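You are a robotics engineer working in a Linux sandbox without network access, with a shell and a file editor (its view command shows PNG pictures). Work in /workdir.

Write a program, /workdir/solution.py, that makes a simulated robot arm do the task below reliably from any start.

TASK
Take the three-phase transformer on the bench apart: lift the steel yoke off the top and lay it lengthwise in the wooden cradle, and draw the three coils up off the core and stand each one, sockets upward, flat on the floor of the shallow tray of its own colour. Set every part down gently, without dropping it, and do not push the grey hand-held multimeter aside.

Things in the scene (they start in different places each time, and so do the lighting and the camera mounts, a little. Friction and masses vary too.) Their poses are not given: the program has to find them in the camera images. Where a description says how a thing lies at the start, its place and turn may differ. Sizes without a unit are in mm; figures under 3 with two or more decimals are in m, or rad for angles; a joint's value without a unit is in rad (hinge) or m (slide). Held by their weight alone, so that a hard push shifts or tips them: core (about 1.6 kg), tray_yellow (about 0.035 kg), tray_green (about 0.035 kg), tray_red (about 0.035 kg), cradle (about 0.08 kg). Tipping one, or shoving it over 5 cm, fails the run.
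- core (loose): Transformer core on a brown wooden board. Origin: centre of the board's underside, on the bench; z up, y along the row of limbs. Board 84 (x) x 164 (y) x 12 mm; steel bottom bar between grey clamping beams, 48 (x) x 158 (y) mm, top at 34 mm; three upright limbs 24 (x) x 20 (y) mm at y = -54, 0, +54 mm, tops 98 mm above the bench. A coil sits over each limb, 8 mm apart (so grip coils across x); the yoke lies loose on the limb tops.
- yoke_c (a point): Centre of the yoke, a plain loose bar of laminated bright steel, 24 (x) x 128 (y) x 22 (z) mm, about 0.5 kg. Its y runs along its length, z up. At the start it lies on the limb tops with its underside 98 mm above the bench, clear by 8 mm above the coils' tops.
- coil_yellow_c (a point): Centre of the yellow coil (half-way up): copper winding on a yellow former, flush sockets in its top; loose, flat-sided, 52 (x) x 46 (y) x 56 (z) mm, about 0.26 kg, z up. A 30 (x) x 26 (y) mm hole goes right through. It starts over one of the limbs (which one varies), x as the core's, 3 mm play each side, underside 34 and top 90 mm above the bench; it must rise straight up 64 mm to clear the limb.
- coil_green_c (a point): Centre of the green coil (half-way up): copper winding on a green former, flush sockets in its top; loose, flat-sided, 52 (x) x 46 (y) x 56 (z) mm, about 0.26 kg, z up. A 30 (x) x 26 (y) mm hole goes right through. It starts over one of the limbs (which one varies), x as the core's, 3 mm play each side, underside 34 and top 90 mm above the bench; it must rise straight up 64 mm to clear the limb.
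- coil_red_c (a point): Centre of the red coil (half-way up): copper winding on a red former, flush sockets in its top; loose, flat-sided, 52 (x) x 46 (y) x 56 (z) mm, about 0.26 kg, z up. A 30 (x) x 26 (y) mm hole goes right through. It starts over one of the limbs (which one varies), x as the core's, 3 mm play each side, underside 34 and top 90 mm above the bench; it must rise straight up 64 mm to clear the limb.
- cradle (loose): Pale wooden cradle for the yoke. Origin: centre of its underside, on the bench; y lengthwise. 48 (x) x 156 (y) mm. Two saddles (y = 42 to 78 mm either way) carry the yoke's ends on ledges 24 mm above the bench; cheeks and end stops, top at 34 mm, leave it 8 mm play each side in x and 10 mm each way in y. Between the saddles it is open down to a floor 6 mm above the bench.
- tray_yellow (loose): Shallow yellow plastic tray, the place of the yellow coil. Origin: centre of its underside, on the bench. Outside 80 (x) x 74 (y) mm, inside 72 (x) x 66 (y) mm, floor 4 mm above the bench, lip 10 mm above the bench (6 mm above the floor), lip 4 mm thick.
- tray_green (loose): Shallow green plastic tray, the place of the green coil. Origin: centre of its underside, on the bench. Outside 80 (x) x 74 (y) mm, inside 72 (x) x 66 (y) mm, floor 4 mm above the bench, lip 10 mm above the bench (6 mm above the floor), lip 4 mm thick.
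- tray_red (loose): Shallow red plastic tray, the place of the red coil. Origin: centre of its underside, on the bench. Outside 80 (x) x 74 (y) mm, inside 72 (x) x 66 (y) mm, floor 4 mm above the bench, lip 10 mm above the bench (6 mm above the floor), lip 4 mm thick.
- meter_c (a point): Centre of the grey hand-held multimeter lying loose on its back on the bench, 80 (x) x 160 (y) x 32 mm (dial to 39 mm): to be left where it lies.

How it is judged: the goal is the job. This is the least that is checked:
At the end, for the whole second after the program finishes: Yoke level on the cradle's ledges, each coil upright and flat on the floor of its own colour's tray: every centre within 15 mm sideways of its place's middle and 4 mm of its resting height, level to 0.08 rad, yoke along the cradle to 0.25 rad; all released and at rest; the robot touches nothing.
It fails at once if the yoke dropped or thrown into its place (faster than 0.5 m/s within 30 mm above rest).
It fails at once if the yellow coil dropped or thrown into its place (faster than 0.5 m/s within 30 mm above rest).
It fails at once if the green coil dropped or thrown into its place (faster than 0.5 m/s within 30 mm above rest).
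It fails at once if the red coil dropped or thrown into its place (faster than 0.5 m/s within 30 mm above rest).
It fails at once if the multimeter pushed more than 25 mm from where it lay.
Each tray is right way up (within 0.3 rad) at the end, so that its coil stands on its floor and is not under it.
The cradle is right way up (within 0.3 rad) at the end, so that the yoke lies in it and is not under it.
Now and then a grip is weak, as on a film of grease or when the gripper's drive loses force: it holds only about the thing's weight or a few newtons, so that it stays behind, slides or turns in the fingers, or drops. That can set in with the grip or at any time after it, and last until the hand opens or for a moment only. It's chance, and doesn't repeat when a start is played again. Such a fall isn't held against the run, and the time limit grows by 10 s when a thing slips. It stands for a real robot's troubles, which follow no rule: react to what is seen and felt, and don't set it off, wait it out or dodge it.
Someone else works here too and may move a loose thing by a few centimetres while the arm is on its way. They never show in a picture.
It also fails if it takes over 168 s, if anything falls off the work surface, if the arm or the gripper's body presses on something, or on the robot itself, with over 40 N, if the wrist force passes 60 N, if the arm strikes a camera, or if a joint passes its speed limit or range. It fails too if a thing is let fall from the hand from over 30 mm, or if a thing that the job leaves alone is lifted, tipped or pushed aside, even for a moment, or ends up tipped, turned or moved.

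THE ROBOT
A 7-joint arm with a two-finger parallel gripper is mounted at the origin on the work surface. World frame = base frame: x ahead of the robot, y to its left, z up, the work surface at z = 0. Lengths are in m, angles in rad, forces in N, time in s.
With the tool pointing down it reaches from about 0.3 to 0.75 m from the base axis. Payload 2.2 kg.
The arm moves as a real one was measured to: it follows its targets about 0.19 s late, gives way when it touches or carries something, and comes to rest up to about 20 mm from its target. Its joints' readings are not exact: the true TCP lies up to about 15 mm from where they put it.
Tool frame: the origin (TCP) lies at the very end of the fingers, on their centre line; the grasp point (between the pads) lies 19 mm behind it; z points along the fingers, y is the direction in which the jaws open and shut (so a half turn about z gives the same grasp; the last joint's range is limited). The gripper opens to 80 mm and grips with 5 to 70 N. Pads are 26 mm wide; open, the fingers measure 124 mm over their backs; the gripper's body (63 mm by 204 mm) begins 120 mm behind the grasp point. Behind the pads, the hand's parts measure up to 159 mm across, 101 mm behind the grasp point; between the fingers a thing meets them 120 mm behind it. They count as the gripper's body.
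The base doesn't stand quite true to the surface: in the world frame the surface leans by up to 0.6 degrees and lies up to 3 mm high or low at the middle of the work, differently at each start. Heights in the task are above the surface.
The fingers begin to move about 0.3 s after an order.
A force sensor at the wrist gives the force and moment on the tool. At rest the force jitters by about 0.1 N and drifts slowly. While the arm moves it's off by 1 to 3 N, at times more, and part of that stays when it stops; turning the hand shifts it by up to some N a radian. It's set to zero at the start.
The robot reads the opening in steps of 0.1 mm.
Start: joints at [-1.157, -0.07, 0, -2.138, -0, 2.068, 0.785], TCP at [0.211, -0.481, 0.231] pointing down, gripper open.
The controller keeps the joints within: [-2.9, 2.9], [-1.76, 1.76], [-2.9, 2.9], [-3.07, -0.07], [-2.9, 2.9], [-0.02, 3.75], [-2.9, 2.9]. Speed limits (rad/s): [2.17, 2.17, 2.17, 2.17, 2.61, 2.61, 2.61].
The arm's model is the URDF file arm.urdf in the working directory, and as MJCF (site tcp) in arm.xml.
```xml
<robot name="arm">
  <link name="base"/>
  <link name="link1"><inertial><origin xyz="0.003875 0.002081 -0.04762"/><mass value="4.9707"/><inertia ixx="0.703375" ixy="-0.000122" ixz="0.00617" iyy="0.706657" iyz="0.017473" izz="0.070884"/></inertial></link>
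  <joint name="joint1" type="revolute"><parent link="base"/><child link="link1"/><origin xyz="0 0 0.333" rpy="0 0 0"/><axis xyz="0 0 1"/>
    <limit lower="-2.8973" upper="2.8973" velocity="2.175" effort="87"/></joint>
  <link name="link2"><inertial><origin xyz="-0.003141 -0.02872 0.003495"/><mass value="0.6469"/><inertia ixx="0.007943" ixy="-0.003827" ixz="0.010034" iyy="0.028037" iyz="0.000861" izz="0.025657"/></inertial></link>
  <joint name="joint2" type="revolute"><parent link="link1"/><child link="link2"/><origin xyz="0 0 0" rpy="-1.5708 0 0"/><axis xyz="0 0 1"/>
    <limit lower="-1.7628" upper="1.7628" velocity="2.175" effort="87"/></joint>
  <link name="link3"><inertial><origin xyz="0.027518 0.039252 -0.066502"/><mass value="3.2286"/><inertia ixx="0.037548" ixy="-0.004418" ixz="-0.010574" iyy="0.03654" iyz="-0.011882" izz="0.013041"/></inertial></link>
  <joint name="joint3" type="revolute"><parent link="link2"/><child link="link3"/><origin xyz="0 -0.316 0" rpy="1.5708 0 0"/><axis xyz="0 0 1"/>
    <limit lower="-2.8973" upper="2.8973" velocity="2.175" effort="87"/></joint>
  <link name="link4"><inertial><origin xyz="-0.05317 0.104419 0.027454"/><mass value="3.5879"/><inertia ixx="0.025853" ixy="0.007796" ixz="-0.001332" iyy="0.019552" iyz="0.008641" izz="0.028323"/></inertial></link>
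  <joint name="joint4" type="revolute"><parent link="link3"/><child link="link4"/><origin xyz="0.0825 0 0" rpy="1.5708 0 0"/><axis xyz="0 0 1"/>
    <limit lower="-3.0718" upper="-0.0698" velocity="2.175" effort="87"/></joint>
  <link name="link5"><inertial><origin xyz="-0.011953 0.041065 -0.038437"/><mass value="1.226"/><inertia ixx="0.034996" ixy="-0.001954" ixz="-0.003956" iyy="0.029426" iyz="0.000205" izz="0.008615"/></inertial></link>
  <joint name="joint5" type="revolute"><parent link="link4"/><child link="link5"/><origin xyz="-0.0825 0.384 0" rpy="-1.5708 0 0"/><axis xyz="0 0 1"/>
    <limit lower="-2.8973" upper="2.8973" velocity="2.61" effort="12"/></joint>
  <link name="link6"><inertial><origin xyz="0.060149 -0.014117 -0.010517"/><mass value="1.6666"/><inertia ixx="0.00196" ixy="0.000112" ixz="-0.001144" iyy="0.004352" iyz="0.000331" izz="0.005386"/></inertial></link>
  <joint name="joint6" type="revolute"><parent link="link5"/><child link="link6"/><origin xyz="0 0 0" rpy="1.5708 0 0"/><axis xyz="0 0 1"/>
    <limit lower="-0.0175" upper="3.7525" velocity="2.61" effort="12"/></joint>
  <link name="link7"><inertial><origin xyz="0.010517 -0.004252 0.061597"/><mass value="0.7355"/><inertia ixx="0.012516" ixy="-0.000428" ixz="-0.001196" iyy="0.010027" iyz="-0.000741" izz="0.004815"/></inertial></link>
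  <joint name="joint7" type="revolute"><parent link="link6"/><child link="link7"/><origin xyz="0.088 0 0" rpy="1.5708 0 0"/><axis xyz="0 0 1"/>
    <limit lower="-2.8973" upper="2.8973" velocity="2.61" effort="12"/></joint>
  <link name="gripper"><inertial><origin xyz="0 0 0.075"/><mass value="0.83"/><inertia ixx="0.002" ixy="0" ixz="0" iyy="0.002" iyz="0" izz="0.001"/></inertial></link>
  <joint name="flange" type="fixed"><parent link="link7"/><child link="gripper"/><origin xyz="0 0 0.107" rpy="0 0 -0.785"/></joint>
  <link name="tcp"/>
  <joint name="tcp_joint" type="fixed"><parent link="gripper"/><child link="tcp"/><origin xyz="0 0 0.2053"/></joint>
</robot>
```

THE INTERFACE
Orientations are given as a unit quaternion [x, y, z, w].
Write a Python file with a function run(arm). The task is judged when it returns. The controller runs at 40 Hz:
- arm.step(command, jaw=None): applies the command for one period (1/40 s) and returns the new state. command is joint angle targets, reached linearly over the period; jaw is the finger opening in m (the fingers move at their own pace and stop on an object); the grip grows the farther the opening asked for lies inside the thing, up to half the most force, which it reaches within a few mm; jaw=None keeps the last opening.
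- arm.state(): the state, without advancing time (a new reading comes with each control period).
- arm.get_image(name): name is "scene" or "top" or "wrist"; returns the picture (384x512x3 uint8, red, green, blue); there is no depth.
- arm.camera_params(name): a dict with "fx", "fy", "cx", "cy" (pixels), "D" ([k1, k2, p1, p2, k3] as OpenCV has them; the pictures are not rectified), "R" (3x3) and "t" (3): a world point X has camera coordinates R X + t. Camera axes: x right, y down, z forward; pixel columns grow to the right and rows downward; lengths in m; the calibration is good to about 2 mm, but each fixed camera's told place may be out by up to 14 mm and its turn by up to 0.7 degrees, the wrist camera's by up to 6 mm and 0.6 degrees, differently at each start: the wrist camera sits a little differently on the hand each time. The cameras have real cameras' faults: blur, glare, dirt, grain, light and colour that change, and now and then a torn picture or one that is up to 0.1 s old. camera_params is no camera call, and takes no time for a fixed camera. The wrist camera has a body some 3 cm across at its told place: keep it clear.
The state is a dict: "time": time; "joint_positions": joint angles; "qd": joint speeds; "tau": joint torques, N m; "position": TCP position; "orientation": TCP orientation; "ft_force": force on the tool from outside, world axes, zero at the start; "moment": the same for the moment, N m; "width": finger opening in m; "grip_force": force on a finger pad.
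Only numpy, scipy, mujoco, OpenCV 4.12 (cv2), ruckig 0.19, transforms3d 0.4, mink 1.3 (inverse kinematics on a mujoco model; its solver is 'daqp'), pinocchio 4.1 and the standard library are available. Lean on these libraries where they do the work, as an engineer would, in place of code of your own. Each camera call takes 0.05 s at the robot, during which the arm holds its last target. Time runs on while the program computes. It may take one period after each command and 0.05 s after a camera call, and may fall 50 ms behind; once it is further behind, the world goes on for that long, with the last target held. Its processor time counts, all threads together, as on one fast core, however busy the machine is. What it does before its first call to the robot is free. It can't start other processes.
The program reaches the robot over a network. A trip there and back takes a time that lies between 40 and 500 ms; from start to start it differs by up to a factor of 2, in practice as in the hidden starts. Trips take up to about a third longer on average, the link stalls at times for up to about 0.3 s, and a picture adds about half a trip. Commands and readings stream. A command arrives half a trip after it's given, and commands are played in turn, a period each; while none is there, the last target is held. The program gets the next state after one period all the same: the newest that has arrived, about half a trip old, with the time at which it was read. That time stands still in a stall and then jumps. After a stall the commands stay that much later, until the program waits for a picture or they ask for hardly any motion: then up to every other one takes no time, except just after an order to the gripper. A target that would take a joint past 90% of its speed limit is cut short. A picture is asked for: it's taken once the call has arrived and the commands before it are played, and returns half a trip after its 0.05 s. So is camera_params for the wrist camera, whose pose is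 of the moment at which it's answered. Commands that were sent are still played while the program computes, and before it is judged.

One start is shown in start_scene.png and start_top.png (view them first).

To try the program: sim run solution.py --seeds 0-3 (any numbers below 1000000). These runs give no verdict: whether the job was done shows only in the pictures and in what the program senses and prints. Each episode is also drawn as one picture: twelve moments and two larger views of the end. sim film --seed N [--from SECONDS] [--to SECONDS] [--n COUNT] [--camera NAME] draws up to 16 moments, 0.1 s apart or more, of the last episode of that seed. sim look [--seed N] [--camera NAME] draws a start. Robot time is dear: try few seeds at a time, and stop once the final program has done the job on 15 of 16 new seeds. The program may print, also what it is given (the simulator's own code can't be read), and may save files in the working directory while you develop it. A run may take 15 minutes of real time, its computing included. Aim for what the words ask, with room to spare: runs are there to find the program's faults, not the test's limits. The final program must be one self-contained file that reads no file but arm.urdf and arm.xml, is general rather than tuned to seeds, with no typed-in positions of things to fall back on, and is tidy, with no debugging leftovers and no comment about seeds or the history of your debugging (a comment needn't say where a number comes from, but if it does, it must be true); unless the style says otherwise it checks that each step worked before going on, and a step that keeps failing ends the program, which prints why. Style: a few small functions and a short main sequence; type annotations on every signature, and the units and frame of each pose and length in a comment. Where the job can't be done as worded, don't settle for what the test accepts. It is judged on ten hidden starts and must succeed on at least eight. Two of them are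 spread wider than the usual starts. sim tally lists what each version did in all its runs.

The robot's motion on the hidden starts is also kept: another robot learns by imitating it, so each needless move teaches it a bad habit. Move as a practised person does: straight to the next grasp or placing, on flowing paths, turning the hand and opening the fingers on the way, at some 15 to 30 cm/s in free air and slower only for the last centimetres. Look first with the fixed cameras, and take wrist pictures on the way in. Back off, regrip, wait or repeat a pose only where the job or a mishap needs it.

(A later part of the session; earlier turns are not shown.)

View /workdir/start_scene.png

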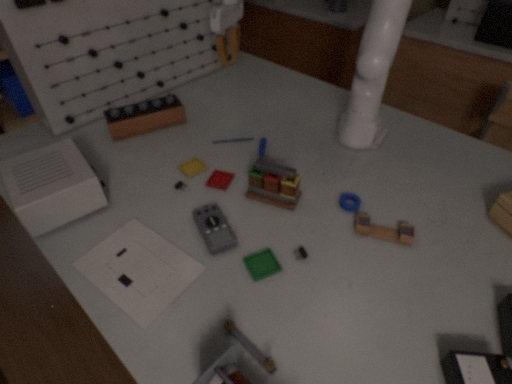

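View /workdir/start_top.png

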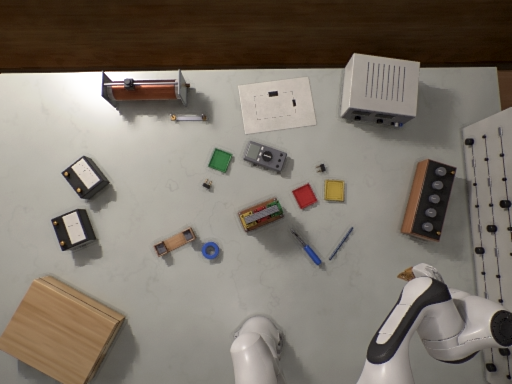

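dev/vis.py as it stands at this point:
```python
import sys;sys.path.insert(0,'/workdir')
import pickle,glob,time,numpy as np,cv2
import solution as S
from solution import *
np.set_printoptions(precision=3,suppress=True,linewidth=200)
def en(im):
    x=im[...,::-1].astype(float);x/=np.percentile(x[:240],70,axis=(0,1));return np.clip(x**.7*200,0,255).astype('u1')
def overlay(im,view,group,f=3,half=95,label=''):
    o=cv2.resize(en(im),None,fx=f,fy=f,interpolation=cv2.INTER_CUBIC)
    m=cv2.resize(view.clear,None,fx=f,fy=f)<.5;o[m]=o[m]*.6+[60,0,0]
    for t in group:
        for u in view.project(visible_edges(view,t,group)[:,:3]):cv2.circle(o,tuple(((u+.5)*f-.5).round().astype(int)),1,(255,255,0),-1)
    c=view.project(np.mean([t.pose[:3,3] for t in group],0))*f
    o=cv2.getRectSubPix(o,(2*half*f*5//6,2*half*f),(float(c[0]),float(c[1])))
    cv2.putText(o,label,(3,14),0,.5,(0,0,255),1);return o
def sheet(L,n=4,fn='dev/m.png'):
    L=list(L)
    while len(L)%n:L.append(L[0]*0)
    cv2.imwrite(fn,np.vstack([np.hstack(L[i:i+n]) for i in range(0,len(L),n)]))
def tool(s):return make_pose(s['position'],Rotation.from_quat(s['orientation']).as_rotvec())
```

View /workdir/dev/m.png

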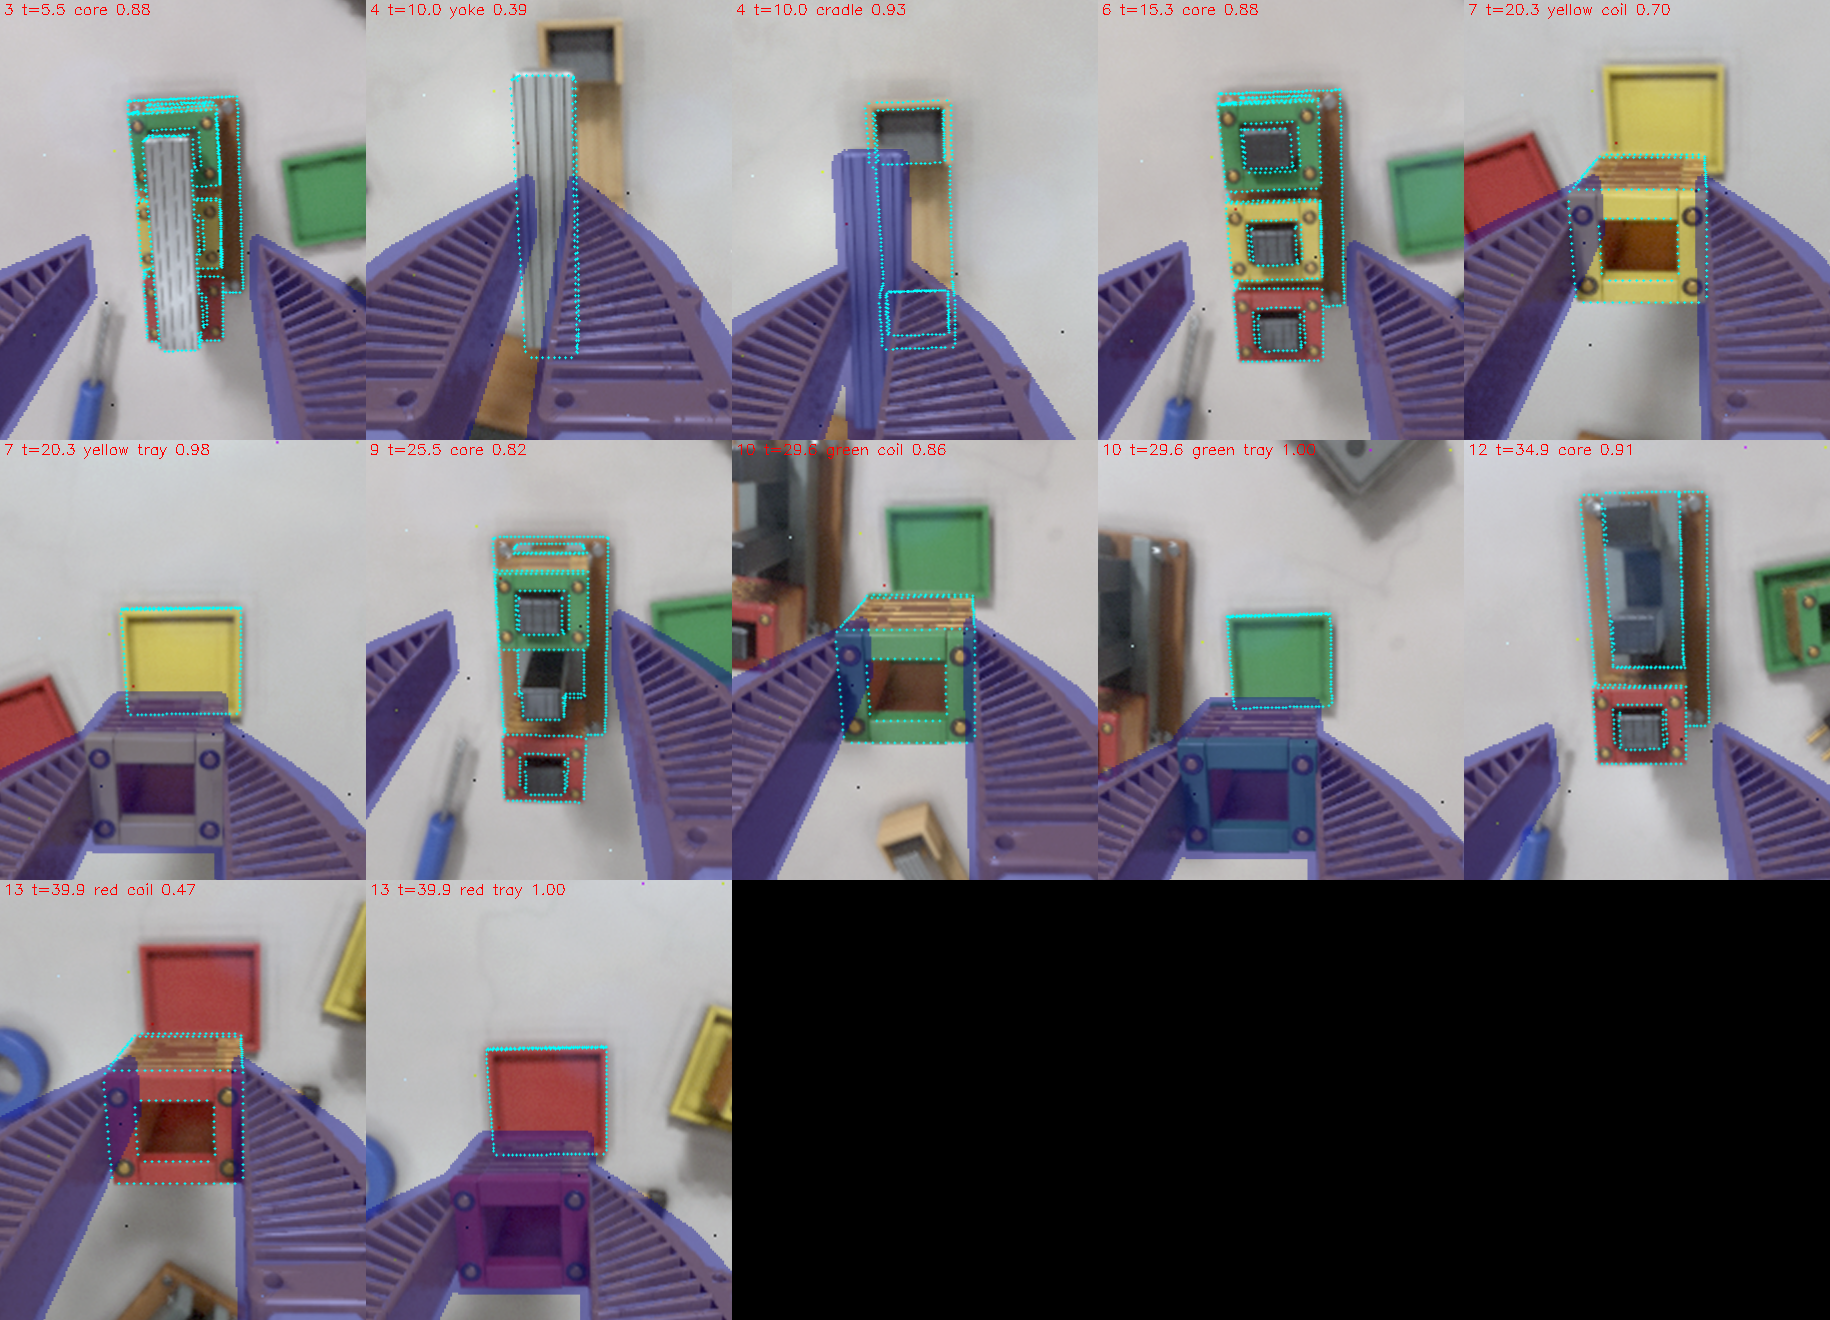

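```bash
cd /workdir; cat > dev/t3.py <<'E'
from vis import *
np.set_printoptions(precision=1)
L=[]
for tag in sys.argv[1:]:
    steps,ims,fits,mount,lens=pickle.load(open(f'data/r{tag}.pkl','rb'));last={}
    for f in fits:last[(f[0],f[4][0][0])]=f
    for (i,n),(i,pose,K,cl,g,q,pr) in last.items():
        if 'tray' in n or n=='cradle':
            v=make_view(ims[i][1],lens,pose);v.clear=np.unpackbits(cl).reshape(384,512).astype('f');g=[Thing(*t) for t in g]
            h=g
            for _ in range(3):h,q=refine(v,h,np.eye(3),ON_BENCH,.02)
            print(n,g[0].pose[:3,3]*1e3,h[0].pose[:3,3]*1e3,q)
            st=ims[i+1][2];v=make_view(ims[i+1][1],lens,tool(st)@mount).without(finger_outlines(tool(st),st['width'],st['width']))
            L.append(overlay(ims[i+1][1],v,g,f=2,half=110))
sheet(L,4)
E
python dev/t3.py 080154_5529 080150_5530
```

View /workdir/dev/m.png

```text
cradle [404.6 425.5   4.8] [404.6 425.5   5.6] 0.7236842105263158
yellow tray [630.7 196.2   5.3] [630.8 196.4   8.4] 0.9938271604938271
green tray [ 622.9 -306.7    4.3] [ 622.9 -306.7    3.8] 0.9935483870967742
red tray [ 358.9 -277.5    4.6] [ 358.9 -277.4    5.2] 0.9934640522875817
cradle [ 473.7 -441.5    2.2] [ 473.8 -441.7   -4. ] 0.968503937007874
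yellow tray [630.8 272.5   4.4] [631.1 273.   10. ] 1.0
green tray [ 602.3 -143.2    2.8] [ 602.2 -143.3    1.9] 1.0
red tray [503.1 237.7   3.4] [503.1 237.8   4.6] 1.0
```

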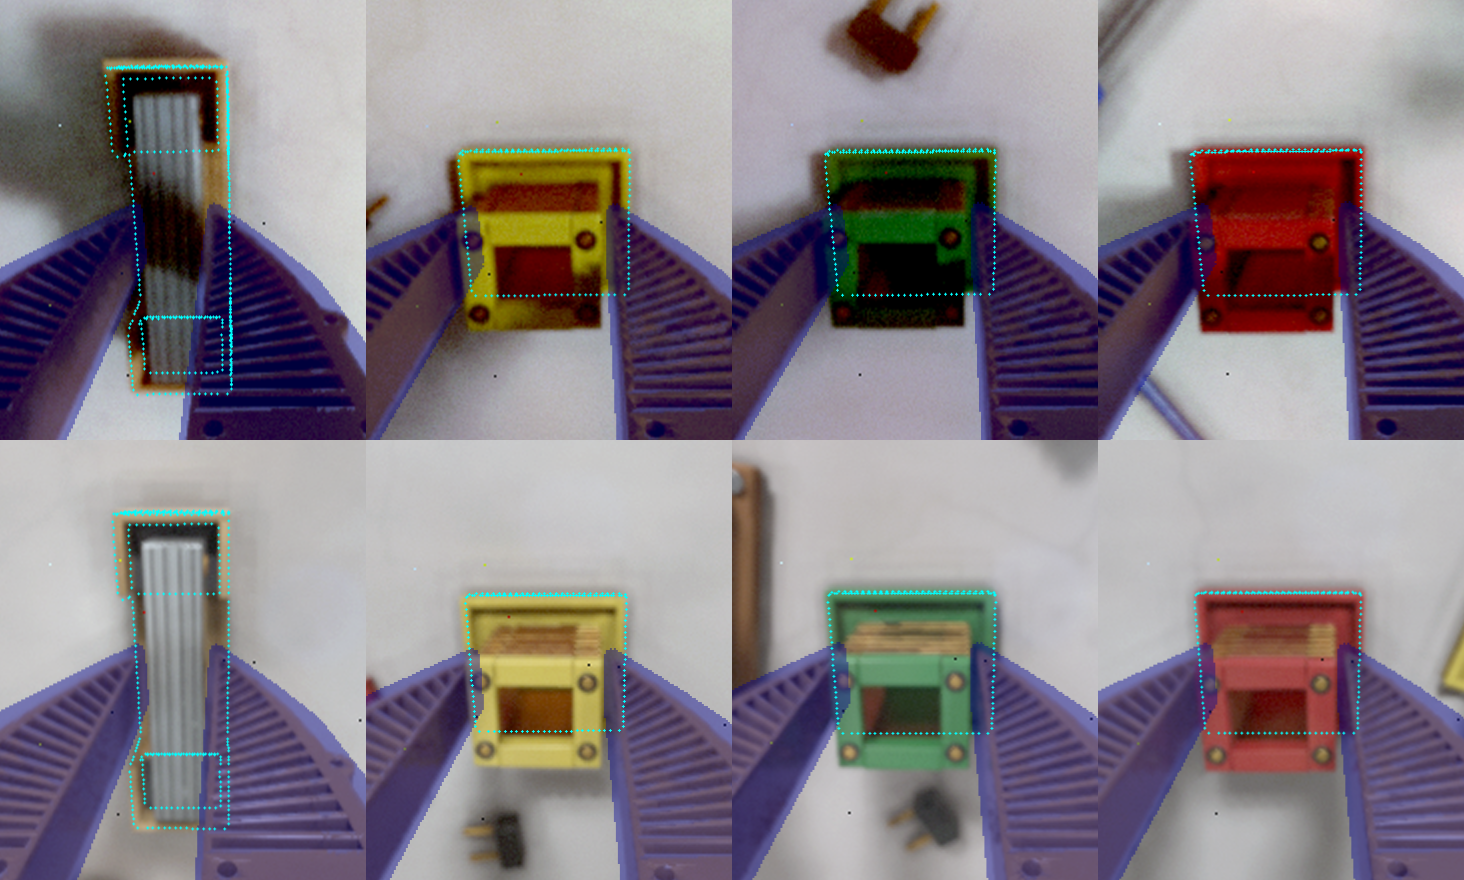

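```bash
cd /workdir; cat > dev/grip.py <<'E'
import pickle,sys,numpy as np
np.set_printoptions(precision=1,suppress=True)
for tag in sys.argv[1:]:
    steps=pickle.load(open(f'data/r{tag}.pkl','rb'))[0];print(tag);pw=0
    for q,j,s,h in steps:
        if s['grip_force']>0 and (s['grip_force']<34 or abs(s['width']-pw)>.00005):print('  ',round(s['time'],2),s['position']*1e3,s['ft_force'],round(j*1e3),round(s['width']*1e3,1),round(s['grip_force'],1))
        pw=s['width']
E
python dev/grip.py 080154_5529 080150_5530; sim film --seed 2 --from 20.8 --to 22.3 --n 8 --camera wrist
```

```text
080154_5529
   7.92 [537.7 -96.2 102.4] [-1.3  3.4  0.2] 14 27.2 0.0
   7.96 [537.4 -96.2 102.2] [-3.7  3.9  3.3] 14 23.9 3.6
   7.98 [537.1 -96.1 102. ] [-9.2  4.8 10.6] 14 22.0 35.3
   8.01 [536.9 -96.1 102.1] [-4.5  4.   2.9] 14 21.9 35.0
   13.67 [404.3 427.7  29.3] [-1.5  3.2 -0.4] 36 22.4 18.4
   13.68 [404.2 427.7  29.3] [-1.5  3.4 -1.2] 36 23.2 9.5
   19.01 [546.1 -43.8  55.9] [-2.6  3.7 -0.1] 42 52.7 0.1
   19.02 [546.2 -43.8  55.9] [-0.9  3.2  0.8] 42 51.1 19.5
   19.05 [546.3 -43.8  55.9] [-1.2  3.4  0.1] 42 50.4 35.0
   28.85 [537.6 -99.2  55.6] [-0.3  2.7  0.6] 42 51.1 19.6
   28.87 [537.6 -99.2  55.7] [-1.2  3.4  0.4] 42 50.4 35.0
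   29.43 [537.9 -99.2  63.9] [-1.7  4.1 -3.9] 42 50.5 32.4
   29.44 [537.8 -99.2  66.1] [-1.6  4.1 -4. ] 42 50.5 32.2
   29.47 [537.9 -99.2  69.9] [-1.4  4.2 -3.8] 42 50.5 32.0
   29.48 [538.  -99.2  72.8] [-2.   3.3 -3.6] 42 50.5 32.0
   29.51 [538.2 -99.2  77.5] [-1.4  3.7 -4.6] 42 50.5 31.9
   29.54 [538.5 -99.3  84.2] [-1.1  3.6 -4. ] 42 50.5 31.9
   29.56 [538.7 -99.3  87.7] [ 0.5  3.4 -3.1] 42 50.5 31.9
   29.59 [538.9 -99.3  94.9] [ 0.2  3.6 -2.7] 42 50.5 31.9
   29.62 [538.9 -99.3 100.1] [-0.4  3.4 -2.2] 42 50.5 31.9
   29.63 [538.9 -99.3 103.6] [ 0.2  3.  -2.2] 42 50.5 31.9
   29.67 [538.8 -99.2 110.4] [ 0.5  3.7 -2.1] 42 50.5 31.9
   29.7 [538.8 -99.2 117.1] [-0.   3.8 -2.6] 42 50.5 31.9
   29.72 [538.8 -99.3 120.2] [-0.8  3.9 -1.4] 42 50.5 31.9
   29.74 [538.9 -99.2 125. ] [-1.4  4.  -1.4] 42 50.5 31.9
   29.77 [538.9 -99.2 129.6] [-2.3  3.7 -1.8] 42 50.5 31.9
   29.79 [538.9 -99.2 134.2] [-2.   3.6 -2.3] 42 50.5 31.9
   29.82 [539.  -99.2 138.5] [-1.3  3.6 -2.1] 42 50.5 31.9
   29.83 [539.  -99.2 141.4] [-1.   3.4 -1.3] 42 50.5 31.9
   29.85 [539.  -99.2 144.1] [-0.3  3.3 -1.2] 42 50.5 31.9
   29.87 [539.  -99.2 146.7] [-0.4  4.3  0.5] 42 50.5 31.9
   29.92 [539.  -99.2 153.6] [-1.7  2.1 -0.7] 42 50.5 31.9
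   29.94 [539.1 -99.3 156.5] [-0.9  4.3 -0.8] 42 50.5 31.9
   29.97 [539.3 -99.6 158.9] [-0.6  4.8 -0.2] 42 50.5 31.9
   29.99 [ 539.5 -100.1  160.7] [-0.7  4.7 -0.8] 42 50.5 31.9
   30.01 [ 539.8 -100.6  161.6] [-0.7  4.8 -0.4] 42 50.5 31.9
   30.04 [ 540.3 -102.3  163. ] [-0.6  5.  -0.9] 42 50.5 31.9
   30.07 [ 540.7 -104.1  163.6] [-1.1  5.6 -0.8] 42 50.5 31.9
   30.09 [ 541.2 -106.4  164. ] [-1.5  5.8 -2. ] 42 50.5 31.9
   30.12 [ 542.  -109.3  164.1] [-2.3  5.2 -1.5] 42 50.5 31.9
   30.13 [ 542.5 -111.5  164.1] [-1.4  5.7 -2.4] 42 50.5 31.9
   30.16 [ 543.7 -115.4  164. ] [-3.1  4.7 -1.8] 42 50.5 31.9
   30.19 [ 545.7 -121.3  163.7] [-3.5  5.7 -2.8] 42 50.5 31.9
   30.22 [ 547.5 -126.4  163.4] [-1.8  5.4 -2.3] 42 50.5 31.9
   30.24 [ 549.5 -132.   163.2] [-1.9  5.  -1.3] 42 50.5 31.9
   30.27 [ 551.8 -137.9  163. ] [-1.1  4.  -2. ] 42 50.5 31.9
   30.29 [ 554.2 -144.2  162.8] [-1.4  4.6 -0.5] 42 50.5 31.9
   30.32 [ 556.8 -150.8  162.7] [-0.   4.5 -2.5] 42 50.5 31.9
   30.34 [ 559.5 -157.5  162.6] [ 0.2  2.7 -2.8] 42 50.5 31.9
   30.37 [ 562.2 -164.3  162.5] [ 0.3  3.7 -1.9] 42 50.5 31.9
   30.39 [ 564.9 -171.2  162.5] [-0.8  4.8 -2.4] 42 50.5 31.9
   30.42 [ 567.6 -178.   162.4] [ 0.   3.5 -3.3] 42 50.5 31.9
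   30.44 [ 570.3 -184.8  162.4] [ 0.5  3.2 -1. ] 42 50.5 31.9
   30.47 [ 572.9 -191.5  162.4] [-0.2  2.2 -2.5] 42 50.5 31.9
   30.49 [ 575.5 -198.1  162.5] [ 0.3  3.4 -3.2] 42 50.5 31.9
   30.52 [ 578.1 -204.6  162.5] [-2.1  1.8 -2.4] 42 50.5 31.9
   30.54 [ 580.6 -211.1  162.6] [-1.5  2.5 -3.2] 42 50.5 31.9
   30.57 [ 583.1 -217.5  162.6] [ 0.5  2.8 -2.2] 42 50.5 31.9
   30.59 [ 585.6 -223.9  162.7] [ 0.3  3.  -1.3] 42 50.5 31.9
   30.62 [ 588.1 -230.3  162.6] [-1.1  2.5  0.4] 42 50.5 31.9
   30.64 [ 590.6 -236.7  162.5] [-1.1  4.1  0.1] 42 50.5 31.9
   30.66 [ 592.2 -240.9  162.3] [-1.8  3.7 -0.9] 42 50.5 31.9
   30.69 [ 595.5 -249.5  161.5] [-2.5  3.6 -0.1] 42 50.5 31.9
   30.72 [ 598.  -255.9  160.5] [-2.9  4.2 -0.4] 42 50.5 31.9
   30.74 [ 600.4 -262.3  159.2] [-3.   2.8 -1.4] 42 50.5 31.9
   30.77 [ 602.8 -268.6  157.5] [-4.8  3.1 -1.6] 42 50.5 31.9
   30.79 [ 605.2 -274.9  155.6] [-2.9  1.3  0.6] 42 50.5 31.9
   30.82 [ 607.4 -281.   153.5] [-1.9  0.8 -1. ] 42 50.5 31.9
   30.84 [ 609.6 -286.8  151.2] [-2.2  1.5 -1.3] 42 50.5 31.9
   30.87 [ 611.6 -292.3  148.9] [-2.6  1.  -1.8] 42 50.5 31.9
   30.88 [ 612.2 -294.1  148.2] [-2.6  2.1 -2.5] 42 50.5 31.9
   30.9 [ 614.  -299.1  145.9] [-1.   1.6 -0.7] 42 50.5 31.9
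   30.94 [ 616.5 -306.4  142.1] [-0.2  0.6 -3.6] 42 50.5 31.9
   30.97 [ 617.8 -310.1  139.9] [-0.   1.3 -3.6] 42 50.5 31.9
   30.99 [ 618.9 -313.3  137.7] [-0.2  0.6 -2.5] 42 50.5 31.9
   31.02 [ 619.8 -316.   135.6] [-1.3  0.8 -3.2] 42 50.5 31.9
   31.04 [ 620.5 -318.1  133.5] [-1.2  1.8 -2.2] 42 50.5 31.9
   31.07 [ 620.8 -319.7  131.5] [-0.7  1.9 -1.9] 42 50.5 31.9
   31.09 [ 620.9 -320.8  129.4] [-0.4  2.4 -2.6] 42 50.5 31.9
   31.12 [ 620.8 -321.3  127.5] [-0.6  2.4 -2.7] 42 50.5 31.9
   31.13 [ 620.6 -321.5  126.3] [-1.1  2.2 -2.9] 42 50.5 31.9
   31.15 [ 620.4 -321.5  125.1] [-1.8  2.8 -2.7] 42 50.5 31.9
   31.18 [ 620.3 -321.5  123.4] [-2.2  3.2 -2.3] 42 50.5 31.9
   31.59 [ 621.9 -322.3  118. ] [-1.7  3.2 -2.1] 42 50.5 31.9
   31.62 [ 621.8 -322.2  117.9] [-1.8  3.3 -2.1] 42 50.5 31.9
   31.63 [ 621.8 -322.2  117.8] [-1.6  3.3 -2. ] 42 50.5 31.9
   31.66 [ 621.8 -322.2  117.8] [-1.7  3.  -2.1] 42 50.5 31.9
   31.69 [ 621.7 -322.2  117.7] [-2.   3.2 -2.1] 42 50.5 31.9
   31.71 [ 621.7 -322.2  117.6] [-1.9  3.3 -2.1] 42 50.5 31.9
   31.74 [ 621.7 -322.1  117.6] [-1.9  3.1 -1.9] 42 50.5 31.9
   31.77 [ 621.7 -322.1  117.6] [-1.8  3.2 -2. ] 42 50.5 31.9
   31.79 [ 621.7 -322.2  117.5] [-1.9  3.2 -1.9] 42 50.5 31.9
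   31.8 [ 621.7 -322.2  117.6] [-1.9  3.3 -2. ] 42 50.5 31.9
   31.82 [ 621.7 -322.2  117.6] [-1.9  3.2 -2. ] 42 50.5 31.9
   31.87 [ 621.7 -322.2  117.5] [-1.9  3.3 -1.8] 42 50.5 31.9
   31.89 [ 621.7 -322.2  117.5] [-1.8  3.3 -1.9] 42 50.5 31.9
   31.92 [ 621.6 -322.2  117.5] [-1.7  3.3 -1.7] 42 50.5 31.9
   31.94 [ 621.6 -322.1  117.3] [-1.8  3.3 -1.6] 42 50.5 31.9
   31.97 [ 621.6 -322.   116.9] [-1.9  3.2 -1.4] 42 50.5 31.9
   31.99 [ 621.5 -321.7  116.3] [-2.   2.4 -1.1] 42 50.5 31.9
   32.02 [ 621.4 -321.2  115.4] [-2.   2.1 -1.1] 42 50.5 31.9
   32.04 [ 621.4 -320.3  114.1] [-1.5  2.  -0.8] 42 50.5 31.9
   32.08 [ 621.3 -318.6  111.6] [-2.   2.5 -2.1] 42 50.5 31.9
   32.1 [ 621.2 -317.   109.2] [-1.9  3.2 -0.9] 42 50.5 31.9
   32.12 [ 621.2 -315.8  107.3] [-1.4  2.7 -1.4] 42 50.5 31.9
   32.14 [ 621.2 -314.   104. ] [-1.4  2.9 -1.7] 42 50.5 31.9
   32.17 [ 621.2 -312.1  100.3] [-1.6  2.4 -0.6] 42 50.5 31.9
   32.19 [ 621.2 -310.3   96.2] [-2.2  3.7 -0.6] 42 50.5 31.9
   32.22 [ 621.2 -308.7   91.7] [-2.9  3.2 -1.4] 42 50.5 31.9
   32.25 [ 621.2 -307.    85.5] [-3.3  3.5 -1.6] 42 50.5 31.9
   32.27 [ 621.2 -306.1   80.7] [-2.5  3.6 -1.8] 42 50.5 31.9
   32.29 [ 621.2 -305.7   77.5] [-1.5  4.  -1.6] 42 50.5 31.9
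   32.32 [ 621.2 -305.3   72.7] [-2.   4.1 -2.9] 42 50.5 31.9
   32.34 [ 621.1 -305.2   68.1] [-2.3  3.7 -1.3] 42 50.5 31.9
   32.35 [ 621.1 -305.2   66.5] [-2.7  3.9 -1.7] 42 50.5 31.9
   32.38 [ 621.1 -305.3   62.1] [-1.6  4.4 -3. ] 42 50.5 31.9
   32.42 [ 621.2 -305.4   54.1] [-2.   4.3 -4.1] 42 50.5 31.9
   32.44 [ 621.3 -305.5   51.8] [-1.5  4.6 -4. ] 42 50.5 31.9
   32.46 [ 621.3 -305.5   49.6] [-2.  4. -3.] 42 50.5 31.9
   32.49 [ 621.4 -305.5   45.9] [-2.3  3.4 -3.6] 42 50.5 31.9
   32.52 [ 621.5 -305.6   43.7] [-1.2  3.  -3.6] 42 50.5 31.9
   32.54 [ 621.6 -305.6   42. ] [-1.5  3.7 -3.3] 42 50.5 31.9
   32.58 [ 621.7 -305.7   40.4] [-1.6  2.8 -3.2] 42 50.5 31.9
   32.59 [ 621.8 -305.7   39.8] [-1.7  2.9 -3.1] 42 50.5 31.9
   32.62 [ 621.9 -305.8   39. ] [-1.7  3.2 -2.5] 42 50.5 31.9
   32.65 [ 621.9 -305.8   38.6] [-1.5  3.1 -2.6] 42 50.5 31.9
   32.67 [ 622.  -305.8   38.5] [-1.7  3.1 -2.3] 42 50.5 31.9
   32.69 [ 622.1 -305.9   38.4] [-1.9  2.9 -2. ] 42 50.5 31.9
   32.72 [ 622.1 -305.9   38.3] [-1.8  3.2 -1.5] 42 50.5 31.9
   32.73 [ 622.1 -305.9   38.2] [-1.7  3.1 -1.5] 42 50.5 31.9
   32.77 [ 622.2 -305.9   38. ] [-2.1  3.2 -1.2] 42 50.5 31.9
   32.79 [ 622.2 -305.9   37.7] [-1.9  3.3 -1.3] 42 50.5 31.9
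   32.82 [ 622.2 -305.9   37.4] [-1.5  3.6 -1.8] 42 50.5 31.9
   32.84 [ 622.2 -305.9   36.9] [-1.7  3.4 -1.3] 42 50.5 31.9
   32.87 [ 622.1 -305.9   36.3] [-1.6  3.3 -1.1] 42 50.5 31.9
   32.89 [ 622.1 -305.9   35.7] [-1.6  3.5 -1.2] 42 50.5 31.9
   32.92 [ 622.  -305.9   35. ] [-1.3  3.3 -1.1] 42 50.5 31.9
   32.94 [ 622.  -305.8   34.2] [-1.7  3.7 -1.2] 42 50.5 31.9
   32.97 [ 622.  -305.8   33.5] [-2.2  3.2 -1.2] 42 50.5 31.9
   32.99 [ 621.9 -305.8   32.7] [-2.5  3.5 -1.3] 42 50.5 31.9
   33.02 [ 621.8 -305.8   31.8] [-2.4  3.5 -1.4] 42 50.5 31.9
   33.03 [ 621.8 -305.8   31.3] [-2.3  3.5 -1.8] 42 50.5 31.9
   33.07 [ 621.8 -305.8   30.2] [-2.3  3.2 -1.7] 42 50.5 31.9
   33.09 [ 621.8 -305.7   29.5] [-2.3  2.5 -2.2] 42 50.5 31.9
   33.12 [ 621.8 -305.7   28.7] [-2.4  3.2 -2.2] 42 50.5 31.9
   33.12 [ 621.8 -305.7   28.4] [-2.2  3.3 -2.1] 42 50.5 31.9
   33.15 [ 621.7 -305.7   27.7] [-2.3  3.6 -1.9] 42 50.5 31.9
   33.19 [ 621.8 -305.7   26.6] [-2.7  3.3  2.3] 42 50.5 31.9
   33.23 [ 621.9 -305.8   26.4] [-2.5  3.3  1.8] 42 50.5 31.9
   33.23 [ 621.9 -305.8   26.4] [-2.5  3.3  1.8] 42 50.5 31.9
   33.25 [ 622.  -305.9   26.4] [-1.8  3.   0. ] 42 50.5 31.9
   33.28 [ 622.1 -305.9   26.4] [-1.9  3.4  1.2] 64 50.5 31.9
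   33.32 [ 622.2 -306.    26.4] [-2.2  3.4  1.1] 64 50.5 31.9
   33.34 [ 622.2 -306.    26.3] [-2.4  3.5  1.7] 64 50.5 31.9
   33.37 [ 622.3 -306.    26.3] [-2.5  3.5  1.8] 64 50.5 31.9
   33.38 [ 622.3 -306.    26.4] [-2.6  3.5  2. ] 64 50.5 31.9
   33.42 [ 622.3 -306.    26.3] [-2.6  3.6  2.3] 64 50.5 31.9
   33.44 [ 622.4 -306.1   26.3] [-2.6  3.7  2.7] 64 50.5 31.9
   33.47 [ 622.4 -306.1   26.3] [-2.6  3.7  3. ] 64 50.5 31.9
   33.48 [ 622.5 -306.1   26.3] [-2.8  3.6  3. ] 64 50.5 31.9
   33.52 [ 622.6 -306.1   26.2] [-2.8  3.6  3.1] 64 50.5 31.9
   33.54 [ 622.7 -306.2   26.2] [-2.9  3.9  2.2] 64 50.5 31.9
   33.57 [ 622.7 -306.2   26.3] [-2.7  3.7  1.6] 64 50.5 31.9
   33.59 [ 622.7 -306.2   26.2] [-2.4  3.5  1.7] 64 50.5 31.9
   33.62 [ 622.7 -306.2   26.2] [-2.2  3.4  2. ] 64 50.5 31.9
   33.63 [ 622.7 -306.2   26.2] [-2.2  3.2  2. ] 64 50.5 31.9
   33.66 [ 622.7 -306.2   26.2] [-2.2  3.4  1.9] 64 50.5 31.9
   33.69 [ 622.7 -306.2   26.2] [-2.2  3.4  1.8] 64 50.5 31.9
   33.72 [ 622.7 -306.2   26.3] [-1.9  3.3  0.9] 64 50.5 31.9
   33.74 [ 622.7 -306.2   26.3] [-2.   3.3 -0. ] 64 50.5 31.9
   33.77 [ 622.7 -306.2   26.3] [-1.8  3.3 -0.3] 64 50.5 31.9
   33.77 [ 622.7 -306.2   26.3] [-1.9  3.2 -0.4] 64 50.5 31.9
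   37.92 [ 527.8 -151.1   55.9] [-2.8  3.7 -1.4] 42 51.8 3.3
   37.96 [ 527.9 -151.2   55.9] [-1.4  3.6  0.4] 42 50.4 35.0
080150_5530
   7.26 [496.8 -83.1 100.9] [-0.7  0.8  0.2] 14 25.5 0.1
   7.3 [496.8 -83.1 100.9] [-4.9  3.3  5.8] 14 22.0 36.0
   7.64 [496.8 -83.1 100.9] [-0.4  0.8  0.8] 14 21.7 32.8
   7.66 [496.8 -83.1 100.9] [-0.5  1.3  0.4] 14 21.9 29.5
   7.67 [496.8 -83.1 100.9] [-0.6  0.8 -0.8] 14 21.9 28.0
   7.7 [496.9 -83.1 101.1] [-1.2  1.2 -1.5] 14 22.0 27.0
   7.75 [497.4 -83.2 102.1] [-1.   0.9 -3.6] 14 22.0 26.2
   7.77 [497.6 -83.3 102.8] [-1.5  1.1 -3.8] 14 22.0 26.2
   7.8 [497.9 -83.3 104.6] [-1.3  0.9 -3.3] 14 21.8 26.4
   7.83 [497.8 -83.3 106.6] [-1.5  0.1 -4.9] 14 21.3 35.2
   12.17 [ 474.8 -439.6   30.5] [-0.5  0.6 -0.7] 36 22.2 16.7
   16.93 [498.5 -82.7  55.2] [-1.5  1.2  1.3] 42 56.0 1.2
   16.95 [498.4 -82.7  55.1] [-0.9  0.9  0.4] 42 54.3 0.1
   17.0 [498.5 -82.7  55.1] [-0.7  0.6  0. ] 42 50.4 35.0
   21.36 [630.1 273.9  47.3] [-1.6  1.2 -3.2] 42 50.8 24.4
   21.38 [630.  273.8  44.6] [-1.2  1.3 -3.9] 42 50.9 21.6
   21.41 [630.  273.8  42.5] [-1.1  0.6 -4. ] 42 50.3 35.3
   21.43 [629.9 273.7  40.7] [-0.8  0.1 -3.8] 42 50.2 35.0
   22.38 [631.5 274.4  35.2] [-0.3  0.8 -0.6] 64 50.7 22.9
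   27.17 [524.4 -36.3  54.9] [-2.9  1.3  0.2] 42 54.3 0.5
   27.19 [524.4 -36.3  54.8] [-0.2  0.1 -1.2] 42 51.8 3.4
   27.22 [524.5 -36.4  54.9] [-0.8  0.9 -0.5] 42 50.4 35.0
   36.55 [ 471.8 -130.8   54. ] [-1.1  0.9  0.1] 42 56.0 0.1
   36.57 [ 471.8 -130.8   54. ] [-2.9  2.2  0.3] 42 54.3 0.5
   36.58 [ 471.7 -130.8   53.9] [-0.7  1.1 -0. ] 42 52.7 0.1
   36.62 [ 471.8 -130.8   54. ] [-1.1  0.8  0.4] 42 50.4 34.9
picture: /workdir/pics/part_0_2.png
```

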